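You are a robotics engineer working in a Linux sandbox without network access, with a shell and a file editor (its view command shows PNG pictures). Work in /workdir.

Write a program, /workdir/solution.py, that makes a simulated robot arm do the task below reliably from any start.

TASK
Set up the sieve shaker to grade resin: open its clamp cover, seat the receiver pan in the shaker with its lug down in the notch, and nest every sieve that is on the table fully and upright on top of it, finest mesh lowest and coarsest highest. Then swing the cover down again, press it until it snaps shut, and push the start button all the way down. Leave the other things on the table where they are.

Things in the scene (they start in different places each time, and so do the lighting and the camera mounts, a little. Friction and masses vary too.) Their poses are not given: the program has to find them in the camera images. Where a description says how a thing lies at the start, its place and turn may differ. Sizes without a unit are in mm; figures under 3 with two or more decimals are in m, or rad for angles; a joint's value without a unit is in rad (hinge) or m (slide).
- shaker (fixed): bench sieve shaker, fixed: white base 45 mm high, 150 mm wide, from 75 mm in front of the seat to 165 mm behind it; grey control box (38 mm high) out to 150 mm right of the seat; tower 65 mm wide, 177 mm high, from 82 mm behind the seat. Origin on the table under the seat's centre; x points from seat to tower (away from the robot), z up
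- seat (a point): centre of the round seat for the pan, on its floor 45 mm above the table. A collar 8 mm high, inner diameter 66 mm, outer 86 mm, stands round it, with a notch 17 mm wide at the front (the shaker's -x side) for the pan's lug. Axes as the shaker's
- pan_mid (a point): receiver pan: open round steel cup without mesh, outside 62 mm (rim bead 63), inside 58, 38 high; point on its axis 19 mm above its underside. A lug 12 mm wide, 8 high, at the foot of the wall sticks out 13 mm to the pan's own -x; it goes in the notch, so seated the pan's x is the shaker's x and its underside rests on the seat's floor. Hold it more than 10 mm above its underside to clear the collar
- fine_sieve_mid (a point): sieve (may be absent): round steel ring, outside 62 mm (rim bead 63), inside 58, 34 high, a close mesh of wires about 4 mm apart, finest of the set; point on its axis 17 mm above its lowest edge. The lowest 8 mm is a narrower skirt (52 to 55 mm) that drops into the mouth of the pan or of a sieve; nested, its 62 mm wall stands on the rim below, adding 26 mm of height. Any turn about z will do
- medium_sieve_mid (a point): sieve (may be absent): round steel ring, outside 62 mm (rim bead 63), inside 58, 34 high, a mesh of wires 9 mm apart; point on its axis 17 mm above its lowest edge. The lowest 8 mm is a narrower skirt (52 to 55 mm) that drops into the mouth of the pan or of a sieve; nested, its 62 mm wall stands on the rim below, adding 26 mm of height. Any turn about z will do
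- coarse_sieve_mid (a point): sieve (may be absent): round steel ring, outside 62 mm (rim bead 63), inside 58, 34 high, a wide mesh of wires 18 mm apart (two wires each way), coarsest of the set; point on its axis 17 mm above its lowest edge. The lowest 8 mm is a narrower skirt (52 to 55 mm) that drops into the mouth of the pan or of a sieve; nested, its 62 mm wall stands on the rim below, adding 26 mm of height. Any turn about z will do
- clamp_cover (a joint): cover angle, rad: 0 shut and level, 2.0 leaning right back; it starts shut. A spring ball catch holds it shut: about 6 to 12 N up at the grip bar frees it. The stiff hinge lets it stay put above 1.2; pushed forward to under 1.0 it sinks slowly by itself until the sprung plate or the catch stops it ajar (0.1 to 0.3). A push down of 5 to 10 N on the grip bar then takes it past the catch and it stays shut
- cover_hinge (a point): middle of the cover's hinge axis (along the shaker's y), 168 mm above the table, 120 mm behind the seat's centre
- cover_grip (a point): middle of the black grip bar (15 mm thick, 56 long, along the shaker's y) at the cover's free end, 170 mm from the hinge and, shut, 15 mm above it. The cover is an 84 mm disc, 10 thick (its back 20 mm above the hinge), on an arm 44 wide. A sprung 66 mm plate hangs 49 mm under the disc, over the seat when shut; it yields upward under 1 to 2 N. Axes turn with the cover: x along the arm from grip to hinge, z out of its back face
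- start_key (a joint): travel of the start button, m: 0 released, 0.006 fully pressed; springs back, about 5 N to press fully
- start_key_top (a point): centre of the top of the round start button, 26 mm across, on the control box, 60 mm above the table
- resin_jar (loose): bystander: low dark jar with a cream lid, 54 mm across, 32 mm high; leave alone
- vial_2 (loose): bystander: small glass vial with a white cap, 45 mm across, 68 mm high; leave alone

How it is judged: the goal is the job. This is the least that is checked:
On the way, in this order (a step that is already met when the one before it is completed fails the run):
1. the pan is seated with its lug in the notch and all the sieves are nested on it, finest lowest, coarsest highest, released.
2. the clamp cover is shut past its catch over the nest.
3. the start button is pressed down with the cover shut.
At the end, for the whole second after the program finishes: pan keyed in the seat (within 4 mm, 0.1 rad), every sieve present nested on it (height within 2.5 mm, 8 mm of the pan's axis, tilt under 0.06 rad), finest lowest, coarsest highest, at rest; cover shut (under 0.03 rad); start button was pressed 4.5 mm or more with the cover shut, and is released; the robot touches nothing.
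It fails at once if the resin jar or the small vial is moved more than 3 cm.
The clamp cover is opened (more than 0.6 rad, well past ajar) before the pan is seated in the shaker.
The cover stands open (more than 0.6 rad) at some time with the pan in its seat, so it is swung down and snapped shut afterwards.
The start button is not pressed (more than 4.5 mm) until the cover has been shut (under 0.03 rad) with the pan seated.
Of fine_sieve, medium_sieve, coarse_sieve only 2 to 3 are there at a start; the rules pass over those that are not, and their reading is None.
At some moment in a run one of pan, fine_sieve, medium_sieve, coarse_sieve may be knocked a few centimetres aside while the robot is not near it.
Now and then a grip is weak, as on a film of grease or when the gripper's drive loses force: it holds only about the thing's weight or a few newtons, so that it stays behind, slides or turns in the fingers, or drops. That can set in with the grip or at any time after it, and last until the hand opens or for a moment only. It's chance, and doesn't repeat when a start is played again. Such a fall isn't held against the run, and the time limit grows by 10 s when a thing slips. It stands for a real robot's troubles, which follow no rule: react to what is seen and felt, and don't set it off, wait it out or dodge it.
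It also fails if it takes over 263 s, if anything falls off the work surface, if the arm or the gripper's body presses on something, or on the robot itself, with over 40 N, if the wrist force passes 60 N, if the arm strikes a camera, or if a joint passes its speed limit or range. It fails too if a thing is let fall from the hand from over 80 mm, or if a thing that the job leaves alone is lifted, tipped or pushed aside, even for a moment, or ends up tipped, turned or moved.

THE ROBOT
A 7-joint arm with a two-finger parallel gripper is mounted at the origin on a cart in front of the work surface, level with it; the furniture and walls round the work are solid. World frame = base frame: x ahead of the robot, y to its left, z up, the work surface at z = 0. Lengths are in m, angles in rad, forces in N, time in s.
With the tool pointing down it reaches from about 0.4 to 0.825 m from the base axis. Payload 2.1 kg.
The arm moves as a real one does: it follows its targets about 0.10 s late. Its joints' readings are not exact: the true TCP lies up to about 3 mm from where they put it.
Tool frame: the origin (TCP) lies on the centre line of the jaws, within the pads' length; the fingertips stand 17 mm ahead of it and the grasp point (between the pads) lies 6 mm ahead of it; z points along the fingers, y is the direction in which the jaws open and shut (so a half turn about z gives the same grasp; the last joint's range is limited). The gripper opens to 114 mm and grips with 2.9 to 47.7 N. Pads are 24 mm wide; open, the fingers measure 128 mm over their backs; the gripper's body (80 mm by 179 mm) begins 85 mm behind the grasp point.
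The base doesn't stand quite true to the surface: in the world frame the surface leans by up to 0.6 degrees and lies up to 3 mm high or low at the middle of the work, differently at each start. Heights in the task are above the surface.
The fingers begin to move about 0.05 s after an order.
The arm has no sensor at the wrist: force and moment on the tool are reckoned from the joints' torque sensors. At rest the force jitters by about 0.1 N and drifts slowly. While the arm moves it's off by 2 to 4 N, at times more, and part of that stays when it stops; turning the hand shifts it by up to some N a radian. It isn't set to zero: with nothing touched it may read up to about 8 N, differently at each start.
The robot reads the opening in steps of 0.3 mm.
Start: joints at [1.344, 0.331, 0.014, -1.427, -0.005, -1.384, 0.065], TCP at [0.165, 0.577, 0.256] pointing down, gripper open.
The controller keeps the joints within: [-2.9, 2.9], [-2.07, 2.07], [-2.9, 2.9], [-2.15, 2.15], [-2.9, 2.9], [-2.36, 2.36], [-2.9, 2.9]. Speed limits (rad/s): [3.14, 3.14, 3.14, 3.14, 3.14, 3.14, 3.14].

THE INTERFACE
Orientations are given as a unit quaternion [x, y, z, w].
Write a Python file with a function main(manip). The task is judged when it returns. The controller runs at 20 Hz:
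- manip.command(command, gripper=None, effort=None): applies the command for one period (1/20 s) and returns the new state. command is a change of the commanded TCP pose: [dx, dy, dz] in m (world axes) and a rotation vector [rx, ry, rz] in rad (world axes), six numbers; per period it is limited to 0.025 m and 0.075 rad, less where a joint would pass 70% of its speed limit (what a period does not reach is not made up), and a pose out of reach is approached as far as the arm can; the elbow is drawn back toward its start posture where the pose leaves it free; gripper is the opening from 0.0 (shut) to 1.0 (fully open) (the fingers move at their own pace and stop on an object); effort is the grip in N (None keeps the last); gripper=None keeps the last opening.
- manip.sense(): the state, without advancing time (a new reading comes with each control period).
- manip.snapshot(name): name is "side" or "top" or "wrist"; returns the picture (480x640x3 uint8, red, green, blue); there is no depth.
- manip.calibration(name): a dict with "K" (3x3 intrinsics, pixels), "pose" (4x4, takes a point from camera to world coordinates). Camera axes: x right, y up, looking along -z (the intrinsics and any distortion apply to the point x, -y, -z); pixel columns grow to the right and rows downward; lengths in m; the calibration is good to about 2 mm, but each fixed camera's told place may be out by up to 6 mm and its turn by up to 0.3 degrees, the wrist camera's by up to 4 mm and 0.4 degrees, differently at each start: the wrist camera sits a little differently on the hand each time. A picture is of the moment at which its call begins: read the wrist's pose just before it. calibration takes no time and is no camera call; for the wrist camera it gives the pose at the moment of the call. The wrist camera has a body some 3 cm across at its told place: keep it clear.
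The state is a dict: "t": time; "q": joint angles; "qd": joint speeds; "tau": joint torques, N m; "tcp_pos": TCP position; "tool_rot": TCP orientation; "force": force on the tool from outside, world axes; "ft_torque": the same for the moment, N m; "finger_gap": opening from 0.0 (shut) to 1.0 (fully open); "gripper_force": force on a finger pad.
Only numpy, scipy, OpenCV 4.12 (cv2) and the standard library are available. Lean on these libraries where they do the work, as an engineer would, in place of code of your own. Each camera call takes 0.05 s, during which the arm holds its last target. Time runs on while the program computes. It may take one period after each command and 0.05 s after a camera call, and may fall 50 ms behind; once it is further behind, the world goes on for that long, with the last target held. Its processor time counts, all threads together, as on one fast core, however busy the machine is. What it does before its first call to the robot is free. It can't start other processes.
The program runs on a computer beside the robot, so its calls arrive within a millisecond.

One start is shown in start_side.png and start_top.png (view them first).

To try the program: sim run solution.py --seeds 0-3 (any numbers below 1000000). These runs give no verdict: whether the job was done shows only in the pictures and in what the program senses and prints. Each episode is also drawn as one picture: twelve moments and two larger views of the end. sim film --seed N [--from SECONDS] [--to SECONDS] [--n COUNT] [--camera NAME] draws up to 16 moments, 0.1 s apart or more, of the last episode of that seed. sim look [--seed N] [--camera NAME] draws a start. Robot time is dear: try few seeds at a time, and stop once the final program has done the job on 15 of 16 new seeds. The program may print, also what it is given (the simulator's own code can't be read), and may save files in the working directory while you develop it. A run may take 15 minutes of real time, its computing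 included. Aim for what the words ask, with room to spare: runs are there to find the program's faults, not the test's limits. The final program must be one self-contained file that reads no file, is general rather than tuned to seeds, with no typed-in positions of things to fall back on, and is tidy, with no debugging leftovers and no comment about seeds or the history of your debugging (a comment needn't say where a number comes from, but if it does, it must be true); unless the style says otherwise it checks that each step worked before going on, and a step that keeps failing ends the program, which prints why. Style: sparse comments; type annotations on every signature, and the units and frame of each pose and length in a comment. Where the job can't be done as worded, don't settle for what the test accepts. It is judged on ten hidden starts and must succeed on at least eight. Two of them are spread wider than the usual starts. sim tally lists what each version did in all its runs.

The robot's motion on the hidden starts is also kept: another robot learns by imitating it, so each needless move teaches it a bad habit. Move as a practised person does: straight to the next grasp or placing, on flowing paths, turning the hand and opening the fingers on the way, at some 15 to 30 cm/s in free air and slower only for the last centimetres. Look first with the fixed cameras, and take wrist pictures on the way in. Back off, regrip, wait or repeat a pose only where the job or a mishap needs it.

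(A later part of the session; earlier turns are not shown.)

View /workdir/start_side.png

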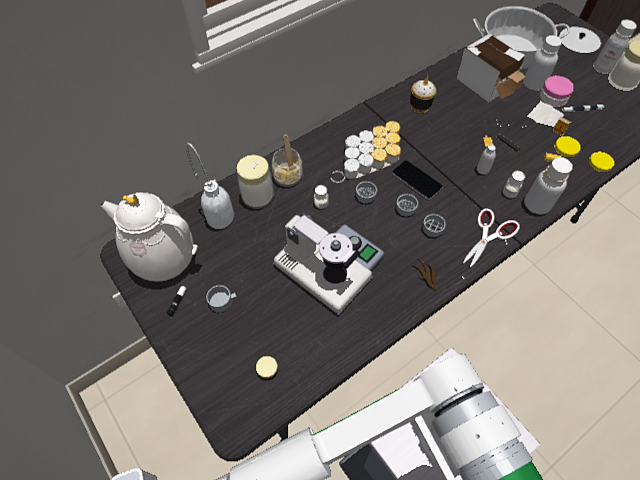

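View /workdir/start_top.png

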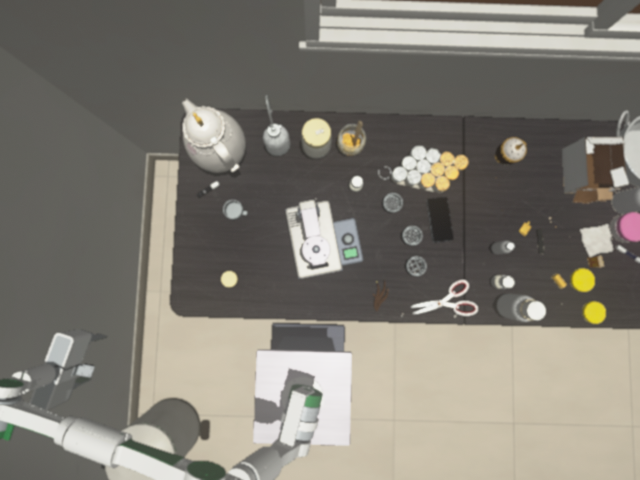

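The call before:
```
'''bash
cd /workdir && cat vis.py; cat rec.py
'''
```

```text
"""Set up the sieve shaker: open the cover, stack pan and sieves, shut the cover, press start.

Lengths are in m, angles in rad and forces in N throughout. Frames:
  world   the robot's base frame
  shaker  origin on the table under the seat, x toward the tower, z up
  ring    origin in the middle of a pan's or sieve's underside, z along its axis
  tool    origin at the TCP, z along the fingers, y along the jaws, the camera on the +x side
A hand pose is [x, y, z, yaw, tilt] in the world: the TCP, the heading of the tool's x (not wrapped),
and the lean of the fingers from straight down toward that heading.
"""
from __future__ import annotations

from collections import deque
from copy import copy
from dataclasses import dataclass
from typing import Any, Callable, Iterator, Sequence

import cv2
import numpy as np
from scipy import ndimage
from scipy.optimize import least_squares, linear_sum_assignment
from scipy.spatial.transform import Rotation

cv2.setNumThreads(1)
Array = np.ndarray

KINDS = ("pan", "fine", "medium", "coarse")  # in stacking order
PITCH = {"fine": 0.004, "medium": 0.009, "coarse": 0.018}  # m between wires
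PAN_HEIGHT, SIEVE_HEIGHT, SKIRT = 0.038, 0.034, 0.008  # m, ring frame
RIM_IN, RIM_OUT = 0.029, 0.0315  # radii, m, ring frame

SEAT = np.array([0.0, 0.0, 0.045])  # m, shaker frame
HINGE = np.array([0.120, 0.0, 0.168])  # m, shaker frame
BAR = np.array([-0.050, 0.0, 0.183])  # m, shaker frame, cover shut
DISPLAY = np.array([-0.028, -0.111, 0.039])  # m, shaker frame
BUTTON = np.array([0.021, -0.112, 0.060])  # m, shaker frame
COVER_BACK = 0.188  # m, shaker frame, cover shut

JAW_SPAN = 0.114  # m between the pads, fully open
TIP = 0.017  # fingertips, m along the tool's z
SHARP = 0.72  # share of an outline that a picture must show to be relied on
UP = np.array([0.0, 0.0, 1.0])


class Failure(Exception):
    """The job cannot go on."""


class Mishap(Exception):
    """A step went wrong and can be tried again."""


def wrap(angle: float) -> float:
    return (angle + np.pi) % (2 * np.pi) - np.pi


def heading(angle: float | Array) -> Array:
    """Level unit vectors at these angles from x."""
    return np.stack([np.cos(angle), np.sin(angle), np.zeros_like(angle, float)], -1)


def frame(origin: Sequence[float], rotation: Rotation = Rotation.identity()) -> Array:
    """4x4 transform with this origin (m) and rotation in its parent frame."""
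    matrix = np.eye(4)
    matrix[:3, :3], matrix[:3, 3] = rotation.as_matrix(), origin
    return matrix


def level(place: Sequence[float]) -> Array:
    """4x4 transform of [x, y, z, yaw] (m, rad, in the parent frame)."""
    return frame(place[:3], Rotation.from_rotvec(UP * place[3]))


def apply(transform: Array, points: Array) -> Array:
    return np.asarray(points) @ transform[:3, :3].T + transform[:3, 3]


def swung(angle: float) -> Array:
    """Takes points of the shut cover to those of the cover opened by angle (m, shaker frame)."""
    return frame(HINGE, Rotation.from_rotvec([0.0, angle, 0.0])) @ frame(-HINGE)


def height_of(kind: str) -> float:
    return PAN_HEIGHT if kind == "pan" else SIEVE_HEIGHT


# ---------------------------------------------------------------- pictures

class View:
    """One picture with its calibration; the hand is masked out of wrist pictures."""

    def __init__(self, image: Array, calibration: dict, state: dict | None = None) -> None:
        self.image = image
        self.K = np.asarray(calibration["K"])
        self.pose = np.asarray(calibration["pose"])  # camera to world, m
        self.eye = self.pose[:3, 3]
        self.shade = np.log(cv2.cvtColor(image, cv2.COLOR_RGB2GRAY).astype(np.float32) + 12)
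        if state is not None:
            self.tool = frame(state["tcp_pos"], Rotation.from_quat(state["tool_rot"]))  # tool to world, m
            self.unmasked = copy(self)
            self.shade = self.shade.copy()
            self.mask_hand(state["finger_gap"] * JAW_SPAN)

    def mask_hand(self, gap: float) -> None:
        mask = np.zeros(self.shade.shape, np.uint8)
        for side in (-1, 1):
            finger = [[x, side * (gap / 2 + y), z] for x in (-0.012, 0.012)  # m, tool frame
                      for y, z in ((0, TIP), (0.007, TIP), (0, -0.07), (0.018, -0.07))]
            pixels = self.project(apply(self.tool, finger)).astype(np.int32)
            cv2.fillConvexPoly(mask, cv2.convexHull(pixels), 1)
        mask[400:] = 1
        self.shade[cv2.dilate(mask, np.ones((13, 13), np.uint8)) > 0] = np.nan

    def project(self, points: Array) -> Array:
        """Pixels of world points (m)."""
        pixels = ((points - self.eye) @ self.pose[:3, :3] * [1, -1, -1]) @ self.K.T
        return pixels[..., :2] / np.maximum(pixels[..., 2:], 1e-3)

    def at_pixels(self, pixels: Array, image: Array | None = None) -> Array:
        """Log brightness (or another image) at pixels; NaN where hidden or out of the picture."""
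        image = self.shade if image is None else image
        grid = pixels.reshape(len(pixels), -1, 2).astype(np.float32)
        values = cv2.remap(image, grid, None, cv2.INTER_LINEAR, borderValue=np.nan if image.ndim == 2 else 0)
        return values.reshape(pixels.shape[:-1] + image.shape[2:])

    def at(self, points: Array, image: Array | None = None) -> Array:
        return self.at_pixels(self.project(points), image)

    def scale(self, point: Array) -> float:
        """m per pixel at a world point (m)."""
        return float(np.linalg.norm(point - self.eye) / self.K[0, 0])

    def crossing(self, points: Array, z: float) -> Array:
        """Where the sight lines through world points (m) cross the height z (m, world)."""
        return self.eye + (points - self.eye) * (z - self.eye[2]) / (points[..., 2:] - self.eye[2])


def grid_about(centre: Sequence[float], half: Sequence[float], step: float) -> Array:
    """Level grid of points about centre, reaching half[0] in x and half[1] in y (m, centre's frame)."""
    x, y = (np.arange(-round(h / step), round(h / step) + 1) * step for h in half)
    return np.asarray(centre) + np.stack(np.meshgrid(x, y, [0.0], indexing="ij"), -1)[:, :, 0]


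def mean_seen(values: Array, axis: int = -1, share: float = 0.4) -> Array:
    """Mean that passes over NaN; it is drawn toward zero where less than share of the values are seen."""
    seen = np.isfinite(values).sum(axis)
    return np.nansum(values, axis) / np.maximum(seen, share * values.shape[axis])


# An outline is rows of [x, y, z, nx, ny, nz, either] in a thing's frame (m): edge points, level normals
# that point to the edge's darker side, and 1 where either side may be the darker one.

def circle(centre: Sequence[float], radius: float, count: int, dark_inside: bool = False) -> Array:
    normals = heading(np.linspace(0, 2 * np.pi, count, endpoint=False))
    return np.hstack([centre + radius * normals, -normals if dark_inside else normals, np.zeros((count, 1))])


def line(start: Sequence[float], end: Sequence[float], z: float, count: int) -> Array:
    """Edge from start to end (x, y in m) at height z, dark on its right."""
    points = np.linspace([*start, z], [*end, z], count)
    normal = np.cross(points[-1] - points[0], UP)
    return np.hstack([points, np.tile(np.r_[normal / np.linalg.norm(normal), 0.0], (count, 1))])


BASE_OUTLINE = np.vstack([
    line((0.155, 0.075), (-0.065, 0.075), 0.035, 24), line((-0.075, 0.065), (-0.075, -0.065), 0.030, 14),
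    line((0.100, -0.075), (0.155, -0.075), 0.035, 8), line((0.165, 0.040), (0.165, 0.068), 0.040, 4),
    line((-0.055, -0.150), (0.080, -0.150), 0.033, 14), line((-0.061, -0.090), (-0.061, -0.142), 0.025, 6)])
DISC_OUTLINE = np.vstack([circle((0, 0, COVER_BACK), 0.0412, 48)[np.r_[5:20, 29:44]],
                          line((0.100, 0.0215), (0.050, 0.0215), COVER_BACK - 0.001, 10),
                          line((0.050, -0.0215), (0.100, -0.0215), COVER_BACK - 0.001, 10)])
DISC_OUTLINE[:, 6] = 1
COVER_OUTLINE = np.vstack([DISC_OUTLINE] + [circle((x, y, COVER_BACK + 0.001), 0.003, 12, True)  # four screws
                                            for x in (-0.022, 0.022) for y in (-0.022, 0.022)])
BUTTON_OUTLINE = circle(BUTTON, 0.013, 32)


def facing(outline: Array, eye: Array) -> Array:
    """Cosine between each normal and the way to eye (m, the outline's frame)."""
    way = eye - outline[:, :3]
    return (way * outline[:, 3:6]).sum(1) / np.linalg.norm(way, axis=1)


def ring_outline(view: View, ring: Array, kind: str, where: str) -> Array:
    """The rim's edges and the wall's foot of a ring at a 4x4 world pose (m), on the "table", in the "hand" or "nest"."""
    eye = apply(np.linalg.inv(ring), view.eye)
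    top = (0, 0, height_of(kind))
    outer, inner = circle(top, RIM_OUT, 60), circle(top, RIM_IN, 60, True)
    foot = circle((0, 0, 0), 0.0305, 60) if kind == "pan" else circle((0, 0, SKIRT), 0.031, 60)
    if where != "table":
        outer[:, 6], foot[:, 6] = facing(outer, eye) < 0.1, 1
    return np.vstack([outer, inner[facing(inner, eye) > 0.06], foot[(facing(foot, eye) > 0.1) & (where != "nest")]])


def in_picture(view: View, outline: Array, pose: Array) -> tuple[Array, Array]:
    """Pixels and unit pixel normals of an outline at a 4x4 world pose (m)."""
    points, normals = outline[:, :3], outline[:, 3:6]
    pixels = view.project(apply(pose, points))
    along = view.project(apply(pose, points + 1e-4 * np.cross(UP, normals))) - pixels
    outward = view.project(apply(pose, points + 1e-4 * normals)) - pixels
    across = along[:, ::-1] * [1, -1] / (np.linalg.norm(along, axis=1, keepdims=True) + 1e-12)
    return pixels, across * np.sign((across * outward).sum(1, keepdims=True))


def edge_support(view: View, outline: Array, pixels: Array, normals: Array, width: float) -> Array:
    """From -1 to 1: how well the picture shows the outline at these pixels, taken width pixels to each side."""
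    contrast = view.at_pixels(pixels - width * normals) - view.at_pixels(pixels + width * normals)
    contrast = np.where(outline[:, 6] > 0, np.abs(contrast), contrast)
    return mean_seen(np.tanh(contrast / 0.06) + np.tanh(contrast / 0.3)) / 2


def seek_outline(view: View, outline: Array, pose: Array, reach: float) -> Array:
    """The level world shift (m), up to reach, that lays an outline at a 4x4 world pose on the picture."""
    pixels, normals = in_picture(view, outline, pose)
    centre = apply(pose, outline[:, :3].mean(0))
    shifts = grid_about(np.zeros(3), (reach, reach), max(reach / 14, 1.5 * view.scale(centre))).reshape(-1, 3)
    moved = view.project(centre + shifts) - view.project(centre)
    return shifts[edge_support(view, outline, pixels + moved[:, None], normals, 1.7).argmax()]


def fit_outline(view: View, outline: Array, place: Callable[[Array], Array], start: Array, spread: Sequence[float],
                windows: Sequence[float] = (5, 3, 2)) -> tuple[Array, float]:
    """Fit the parameters of place (which gives a 4x4 world pose, m) to the edges in the picture.

    spread is how far each is trusted to lie from start, windows the search widths in pixels.
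    Returns them and the share of the outline in view that was found."""
    spread, offset, share = np.asarray(spread), np.zeros(len(start)), 0.0
    for window in windows:
        pixels, normals = in_picture(view, outline, place(start + offset * spread))
        steps = np.arange(-window - 1, window + 1.1, 0.25)
        profile = view.at_pixels(pixels[:, None] + steps[:, None] * normals[:, None])
        seen = np.isfinite(profile).all(1)
        drop = np.nan_to_num(profile[:, :-8] - profile[:, 8:])
        drop = np.where(outline[:, 6:] > 0, np.abs(drop), drop)
        steps = steps[4:-4]
        best = (drop * np.exp(-0.5 * (steps / window) ** 2)).argmax(1)
        strength = drop[np.arange(len(best)), best]
        found = seen & (strength > 0.035)
        if found.sum() < 10:
            return start, 0.0
        bright = np.exp(profile[found])
        weight = (bright[:, 2:-6] - bright[:, 6:-2]) ** 2 * (np.abs(steps - steps[best[found], None]) <= 1)
        along = (weight @ steps + 1e-6 * steps[best[found]]) / (weight.sum(1) + 1e-6)
        edges, points, normals = pixels[found] + along[:, None] * normals[found], outline[found, :3], normals[found]
        trust = np.minimum(strength[found] / 0.1, 1.0)

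        def misses(x: Array) -> Array:
            return ((view.project(apply(place(start + x * spread), points)) - edges) * normals).sum(1)

        def residuals(x: Array) -> Array:
            miss, soft = trust * misses(x), 0.3 * window  # a Cauchy loss on the edges, a plain one on the prior
            return np.r_[np.sign(miss) * soft * np.sqrt(np.log1p((miss / soft) ** 2)), 0.5 * x]

        offset = least_squares(residuals, offset, max_nfev=6).x
        share = float((np.abs(misses(offset)) < 1.2).sum() / max(seen.sum(), 0.4 * len(outline)))
    return start + offset * spread, share


# ---------------------------------------------------------------- finding the shaker

def cover_angle(view: View, shaker: Array) -> float | None:
    """The cover's angle from a wrist picture taken from above; shaker is [x, y, z, yaw] in the world (m, rad)."""
    def place(guess: Array) -> Array:
        return level(shaker + [*guess[1:], 0, 0]) @ swung(guess[0])

    def support(angle: float) -> float:
        return float(edge_support(view, COVER_OUTLINE, *in_picture(view, COVER_OUTLINE, place([angle, 0, 0])), 1.7))

    start = max(np.arange(0.0, 0.8, 0.02), key=support)
    fitted, share = fit_outline(view, COVER_OUTLINE, place, np.array([start, 0, 0]), (0.1, 0.001, 0.001))
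    dbg('   ca', fitted, share)
    if share > 0.7:
        return float(fitted[0])

    # Further open its back is out of sight: look for the black ends of the bar.
    angles = np.arange(0.5, 2.01, 0.01)
    centres = np.array([apply(level(shaker) @ swung(angle), BAR) for angle in angles])[:, None]
    along = heading(shaker[3] + np.pi / 2)
    across = np.cross(centres - view.eye, along)
    across /= np.linalg.norm(across, axis=-1, keepdims=True)

    def shade(spots: Sequence[tuple[float, float]]) -> Array:
        return view.at(np.hstack([centres + side * y * along + x * across for x, y in spots for side in (-1, 1)]))

    inside = shade([(x, y) for x in (-0.004, 0.0, 0.004) for y in (0.022, 0.025)])
    around = shade([(-0.003, 0.033), (0.003, 0.033), (-0.011, 0.025), (0.011, 0.025)])
    contrast = np.nan_to_num(mean_seen(np.tanh((around - inside.max(1, keepdims=True)) / 0.4), share=1.0))
    contrast = ndimage.gaussian_filter1d(contrast, 1.5)
    dbg('   bar', angles[contrast.argmax()], contrast.max(), contrast[np.abs(angles-angles[contrast.argmax()])>.12].max())
    return float(angles[contrast.argmax()]) if contrast.max() > 0.3 else None


def find_display(view: View) -> Array:
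    """World position (m) of the shaker's green display."""
    step = 0.002
    points = grid_about((0.55, 0.0, DISPLAY[2]), (0.3, 0.45), step)
    red, green, blue = np.moveaxis(view.at(points, view.image).astype(float) + 8, -1, 0)
< truncated lines 298-316 >
..., np.arange(-1.0, 1.0, 0.03)), key=support)
    shaker, share = fit_outline(top, BASE_OUTLINE, level, start, (0.005, 0.005, 0.0001, 0.05))
    if share < 0.4:
        raise Failure("the shaker's outline does not fit the top picture")
    disagreement = find_display(side) - display
    if np.linalg.norm(disagreement) < 0.04:
        shaker[:3] += disagreement / 2
    return shaker


class Clutter:
    """Tall things on the table other than the shaker: what both fixed cameras show brighter than the table."""

    STEP = 0.015  # m

    def __init__(self, top: View, side: View, shaker: Array) -> None:
        floor = grid_about((0.63, 0.0, 0.0), (0.33, 0.63), self.STEP)
        cells = floor[:, :, None] + np.arange(24)[:, None] * self.STEP * UP
        self.corner = cells[0, 0, 0]  # m, world
        bright = occupied(top, cells) & occupied(side, cells)
        strips = ndimage.label(occupied(top, floor)[:26].mean(0) < 0.85)[0]  # the bright floor ends the table
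        bright[:, strips != strips[len(strips) // 2]] = False
        x, y, _ = np.moveaxis(apply(np.linalg.inv(level(shaker)), floor), -1, 0)
        bright[(-0.11 < x) & (x < 0.21) & (-0.17 < y) & (y < 0.11)] = False
        heights = ndimage.median_filter(np.logical_and.accumulate(bright[..., 2:], axis=2).sum(2) + 2, 3)[..., None]
        solid = (np.arange(24) < heights) & (heights * self.STEP > 0.16)
        solid[-1, 0, 0] = True  # the transform needs one solid cell
        self.field = ndimage.distance_transform_edt(~solid) * self.STEP

    def distance(self, points: Array) -> Array:
        """m from world points (m) to the nearest tall thing."""
        cells = np.moveaxis((points - self.corner) / self.STEP, -1, 0)
        return ndimage.map_coordinates(self.field, cells, order=1, mode="nearest")


def occupied(view: View, points: Array) -> Array:
    """Whether something brighter than the table shows at these world points (m)."""
    table = view.at(grid_about(points.reshape(-1, 3).mean(0) * [1, 1, 0], (0.15, 0.3), 0.015))
    table = table[np.isfinite(table)]
    return np.nan_to_num(view.at(points) - (np.percentile(table, 30) if table.size else np.nan)) > 0.35


def refine(view: View, outline: Array, shaker: Array, reach: float, spread: Sequence[float]) -> Array | None:
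    """The shaker's [x, y, z, yaw] in the world (m, rad) as one of its parts shows it; None if not found."""
    start = shaker + np.r_[seek_outline(view, outline, level(shaker), reach), 0.0]
    fitted, share = fit_outline(view, outline, level, start, spread)
    return fitted if share > 0.5 else None


# ---------------------------------------------------------------- finding pan and sieves

def spot_rings(view: View, centre: Array, half: Sequence[float], step: float, least: float) -> list[Array]:
    """World positions (m) of the undersides of what look like rings standing on the dark table, best first."""
    margin = round(0.045 / step)
    points = grid_about(centre, np.add(half, margin * step), step)
    rim, foot = view.at(points + 0.035 * UP), view.at(points + 0.006 * UP)
    outside = RIM_OUT + np.clip(3 * view.scale(centre), 0.004, 0.009)

    def shifted(image: Array, by: Array) -> Array:
        matrix = np.float32([[1, 0, by[1] / step + margin], [0, 1, by[0] / step + margin]])
        size = (image.shape[1] - 2 * margin, image.shape[0] - 2 * margin)
        return cv2.warpAffine(image, matrix, size, flags=cv2.INTER_LINEAR | cv2.WARP_INVERSE_MAP)

    contrast = [np.fmax(shifted(rim, 0.0298 * way) - shifted(rim, outside * way),
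                        shifted(foot, 0.028 * way) - shifted(foot, outside * way))
                for way in heading(np.linspace(0, 2 * np.pi, 20, endpoint=False))]
    score = mean_seen(np.tanh(np.array(contrast) / 0.4), 0, 0.7)
    peaks = (score == ndimage.maximum_filter(score, round(0.07 / step))) & (score > least)
    spots = points[margin:-margin, margin:-margin][peaks][np.argsort(-score[peaks])]
    return [spot for spot in spots if is_steel(view, spot)]


def is_steel(view: View, spot: Array) -> bool:
    colour = view.at(grid_about(spot + 0.025 * UP, (0.015, 0.015), 0.003), view.image).mean((0, 1))
    return bool(colour[2] > 0.83 * colour[:2].mean())


def fit_standing(view: View, spot: Array, kind: str, z_spread: float) -> tuple[Array, float]:
    """World position (m) of the underside of an upright ring near spot, and the share of its outline found."""
    return fit_outline(view, ring_outline(view, frame(spot), kind, "table"), frame, spot, (0.005, 0.005, z_spread))


def mesh_evidence(view: View, ring: Array) -> dict:
    """How strongly the inside of a ring at a 4x4 world pose (m) shows each kind's pattern."""
    step = 0.001
    local = grid_about(SKIRT * UP, (0.024, 0.024), step)
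    points = apply(ring, local)
    mouth = apply(ring, 0.036 * UP)
    shade = view.at(points)
    seen = (np.isfinite(shade) & (np.linalg.norm(local[..., :2], axis=-1) < 0.023)
            & (np.linalg.norm(view.crossing(points, mouth[2]) - mouth, axis=-1) < 0.026))
    if seen.sum() < 300:
        return {}
    shade = np.where(seen, shade, 0.0)
    trend = ndimage.gaussian_filter(shade, 9) / (ndimage.gaussian_filter(seen * 1.0, 9) + 1e-9)
    spectrum = np.abs(np.fft.fft2((shade - trend) * seen, (128, 128))) / seen.sum()
    ways = heading(np.linspace(0, np.pi, 60, endpoint=False))[:, :2].T
    evidence = {}
    for kind, pitch in PITCH.items():
        wave = np.max([ndimage.map_coordinates(spectrum, ways * 128 * step / (pitch * f), order=1, mode="grid-wrap")
                       for f in (0.95, 1.0, 1.05)], 0)
        evidence[kind] = float(np.minimum(wave[:30], wave[30:]).max())
    grain = np.median(np.abs(shade - ndimage.median_filter(shade, 7))[seen])
    evidence["pan"] = max(0.1 - 2.5 * float(grain), 0.0)
    evidence["medium"] -= 0.3 * evidence["coarse"]
    evidence["fine"] = max(evidence["fine"], 0.035)  # from afar it shows no pattern
    return evidence


LUG_OUTLINE = np.vstack([line((-0.036, 0.006), (-0.043, 0.006), 0.008, 8), line((-0.043, -0.006), (-0.036, -0.006), 0.008, 8),
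                         line((-0.044, 0.004), (-0.044, -0.004), 0.008, 5)])
LUG_YAWS = np.linspace(-np.pi, np.pi, 180, endpoint=False)


def lug_evidence(view: View, pan: Array) -> Array:
    """For each pan yaw in LUG_YAWS, how much a lug stands out; NaN where it would be hidden. pan: world, m."""
    out, across = -heading(LUG_YAWS)[:, None, None], heading(LUG_YAWS + np.pi / 2)[:, None, None]
    radii = np.array([0.037, 0.039, 0.041, 0.043])[:, None, None]
    sides = np.array([-0.013, -0.010, -0.0035, 0.0, 0.0035, 0.010, 0.013])[:, None]
    points = pan + 0.008 * UP + radii * out + sides * across
    shade = view.at(points)
    mouth = pan + PAN_HEIGHT * UP
    shade[np.linalg.norm(view.crossing(points, mouth[2]) - mouth, axis=-1) < RIM_OUT + 0.002] = np.nan
    contrast = shade[..., 2:5].mean(-1) - np.maximum(shade[..., :2].mean(-1), shade[..., 5:].mean(-1))
    return np.where(np.isfinite(contrast).sum(1) >= 2, mean_seen(contrast), np.nan)


def likely_pan_yaw(evidence: Sequence[Array]) -> float:
    return float(LUG_YAWS[np.nansum(np.array(evidence) - 0.1, 0).argmax()])


def measure_pan_yaw(view: View, pan: Array) -> float | None:
    """World yaw of the pan at this world position (m), or None if the lug is not plainly seen."""
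    evidence = np.nan_to_num(lug_evidence(view, pan))
    if evidence.max() < 0.3:
        return None
    start = LUG_YAWS[[evidence.argmax()]]
    yaw, share = fit_outline(view, LUG_OUTLINE, lambda guess: level([*pan, guess[0]]), start, [0.1], (3, 2))
    dbg('   lugfit', start, yaw, evidence.max(), share)
    return float(yaw[0]) if share > 0.4 else None


@dataclass(eq=False)
class Ring:
    """The pan or a sieve."""
    position: Array  # middle of its underside, m, world
    home: Array  # where it first stood, m, world
    evidence: dict
    view: View  # the latest picture that shows what stands round it
    kind: str = "fine"
    yaw: float = 0.0  # world, rad; the pan only
    astray: bool = False  # it lies on the shaker, out of place


def name_rings(rings: Sequence[Ring], kinds: Sequence[str]) -> None:
    """Give each ring a different one of kinds, the pan among them if it is listed."""
    scores = [[ring.evidence.get(kind, 0.0) + (kind == "pan") for kind in kinds] for ring in rings]
    for row, column in zip(*linear_sum_assignment(scores, maximize=True)):
        rings[row].kind = kinds[column]


def find_rings(top: View, side: View) -> list[Ring]:
    """The pan and the sieves, from the fixed cameras."""
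    found = []
    for spot in spot_rings(top, np.array([0.55, 0.0, 0.0]), (0.27, 0.57), 0.003, 0.75):
        for again in spot_rings(side, spot, (0.026, 0.026), 0.002, 0.75)[:1]:
            again, share = fit_standing(side, again, "fine", 0.0001)
            if share > 0.7:
                found.append((share, spot, again))
    found = sorted(found, key=lambda entry: -entry[0])[:len(KINDS)]
    if len(found) < 3:
        raise Failure(f"only {len(found)} of the pan and sieves were found")
    rings = [Ring((spot + again) / 2, (spot + again) / 2, mesh_evidence(side, frame(again)), top)
             for _, spot, again in found]
    name_rings(rings, KINDS)
    for ring, (_, spot, again) in zip(rings, found):
        if ring.kind == "pan":
            ring.yaw = likely_pan_yaw([lug_evidence(top, spot), lug_evidence(side, again)])
    return rings


def update_rings(view: View, rings: Sequence[Ring], centre: Array, reach: float) -> dict[Ring, float]:
    """Match what stands on the table within reach (m) of centre (m, world) to rings.

    Returns the rings seen, each with the share of its outline found, which is low in a blurred picture."""
    sightings = []
    for spot in spot_rings(view, centre, (reach, reach), 0.002, 0.6)[:5]:
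        position, share = fit_standing(view, spot, "fine", 0.003)
        evidence = mesh_evidence(view, frame(position)) if share > 0.45 else {}
        if evidence and max(evidence, key=evidence.get) == "pan":
            position, share = fit_standing(view, spot, "pan", 0.003)
        dbg('  sight', position, round(share, 2), np.array(list(evidence.values())))
        if evidence and share > 0.55:
            sightings.append((position, evidence, share))
    if not sightings:
        return {}

    def cost(ring: Ring, position: Array, evidence: dict, share: float) -> float:
        moved = np.linalg.norm((position - ring.position)[:2])
        unlike = max(evidence, key=evidence.get) != ring.kind
        return min(moved / 0.03, 1.0) + moved / (2 * reach + 0.1) + unlike + 2 * max(0.8 - share, 0.0)

    costs = np.array([[min(cost(ring, *sighting), 2.0) for sighting in sightings] for ring in rings])
    seen = {}
    for row, column in zip(*linear_sum_assignment(costs)):
        if costs[row, column] < 2.0:
            ring = rings[row]
            ring.position, evidence, seen[ring] = sightings[column]
            ring.view, ring.astray = view, False
            if seen[ring] > SHARP:
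                ring.evidence = evidence
    return seen


def fit_rim(view: View, start: Array, kind: str, slack: float) -> tuple[Array, float, float]:
    """A ring off the table, from its rim: underside (m, world) were it upright, its tilt and the share found.

    start is a guess at the underside; slack scales how far from it and from upright the ring may be."""
    def place(guess: Array) -> Array:
        return frame(guess[:3], Rotation.from_rotvec([*guess[3:], 0.0])) @ frame(-height_of(kind) * UP)

    fitted, share = fit_outline(view, ring_outline(view, frame(start), kind, "nest"), place,
                                np.r_[start + height_of(kind) * UP, 0.0, 0.0],
                                slack * np.array([0.002, 0.002, 0.002, 0.02, 0.02]), (2.5 * slack ** 0.5, 2, 1.5))
    return fitted[:3] - height_of(kind) * UP, float(np.hypot(*fitted[3:])), share


def measure_rim(view: View, expected: Array, kind: str) -> tuple[Array, float, float]:
    """fit_rim for a ring within some millimetres of expected (m, world)."""
    sought = expected + seek_outline(view, ring_outline(view, frame(expected), kind, "nest"), frame(expected), 0.006)
    fit = max((fit_rim(view, start, kind, 1.0) for start in (expected, sought)), key=lambda fit: fit[2])
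    dbg('   rim', (fit[0] - expected) * 1e3, round(fit[1], 3), round(fit[2], 2))
    return fit


def find_astray(view: View, centre: Array, kind: str, heights: Array, plausible: Callable[[Array], bool]) -> Array | None:
    """Underside (m, world) of a ring that lies near centre (m, world) at about one of heights (m, world z)."""
    guesses = []
    for z in heights:
        for tile in grid_about((*centre[:2], z), (0.06, 0.06), 0.06).reshape(-1, 3):
            outline = ring_outline(view, frame(tile), kind, "nest")
            start = tile + seek_outline(view, outline, frame(tile), 0.03)
            guesses.append((float(edge_support(view, outline, *in_picture(view, outline, frame(start)), 1.7)), start))
    best, best_share = None, 0.75
    for _, start in sorted(guesses, key=lambda guess: -guess[0])[:14]:
        position, tilt, share = fit_rim(view, start, kind, 4.0)
        dbg('   astray', position, round(tilt, 2), round(share, 2), round(_, 2), plausible(position))
        if share > best_share and tilt < 0.6 and plausible(position):
            best, best_share = position, share
    return best



import pickle, traceback, hashlib
np.set_printoptions(precision=4, suppress=True, linewidth=220)
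_M=[None]; _TXT=[]
def dbg(*a):
    _TXT.append((_M[0].sense()['t'], [np.array(x) if isinstance(x,np.ndarray) else x for x in a]))
class Rec:
    def __init__(s,m): s.m=m; s.log=[]; s.pics=[]; s.n=-1; s.t0=None; s.g=1
    def sense(s): return s.m.sense()
    def calibration(s,n): return s.m.calibration(n)
    def command(s,c,g=None,e=None):
        t=s.m.sense()['t']; weak=False
        if g==0 and s.g!=0: s.n+=1; s.t0=t
        s.g=g
        for n,dt,mode in INJ:
            if g==0 and n==s.n and t>s.t0+dt:
                if mode=='drop' and t<s.t0+dt+.25: g=.66; dbg('INJ drop')
                if mode=='weak': e=2.9; weak=True
        st=s.m.command(c,g,e)
        if weak: st=dict(st,gripper_force=st['gripper_force']*7)
        s.log.append((c,g,e,st)); return st
    def snapshot(s,n):
        st=s.m.sense(); c=s.m.calibration(n); im=s.m.snapshot(n); s.pics.append((im,c,st if n=='wrist' else None)); dbg('PIC',len(s.pics)-1,n); return im
_main=main
def main(m):
    r=Rec(m); _M[0]=m
    try: _main(r)
    except Exception: print(traceback.format_exc())
    name=hashlib.md5(r.pics[0][1]['pose'].tobytes()).hexdigest()[:6]
    print('dump',name,'t',m.sense()['t'])
    txt='\n'.join('%.2f '%t+' '.join(str(x) for x in a) for t,a in _TXT).replace('array','').replace('np.float64','')
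    open(f'/workdir/d/{name}.txt','w').write(txt+'\n')
    pickle.dump((r.log,r.pics),open(f'/workdir/d/{name}.pkl','wb'))
```

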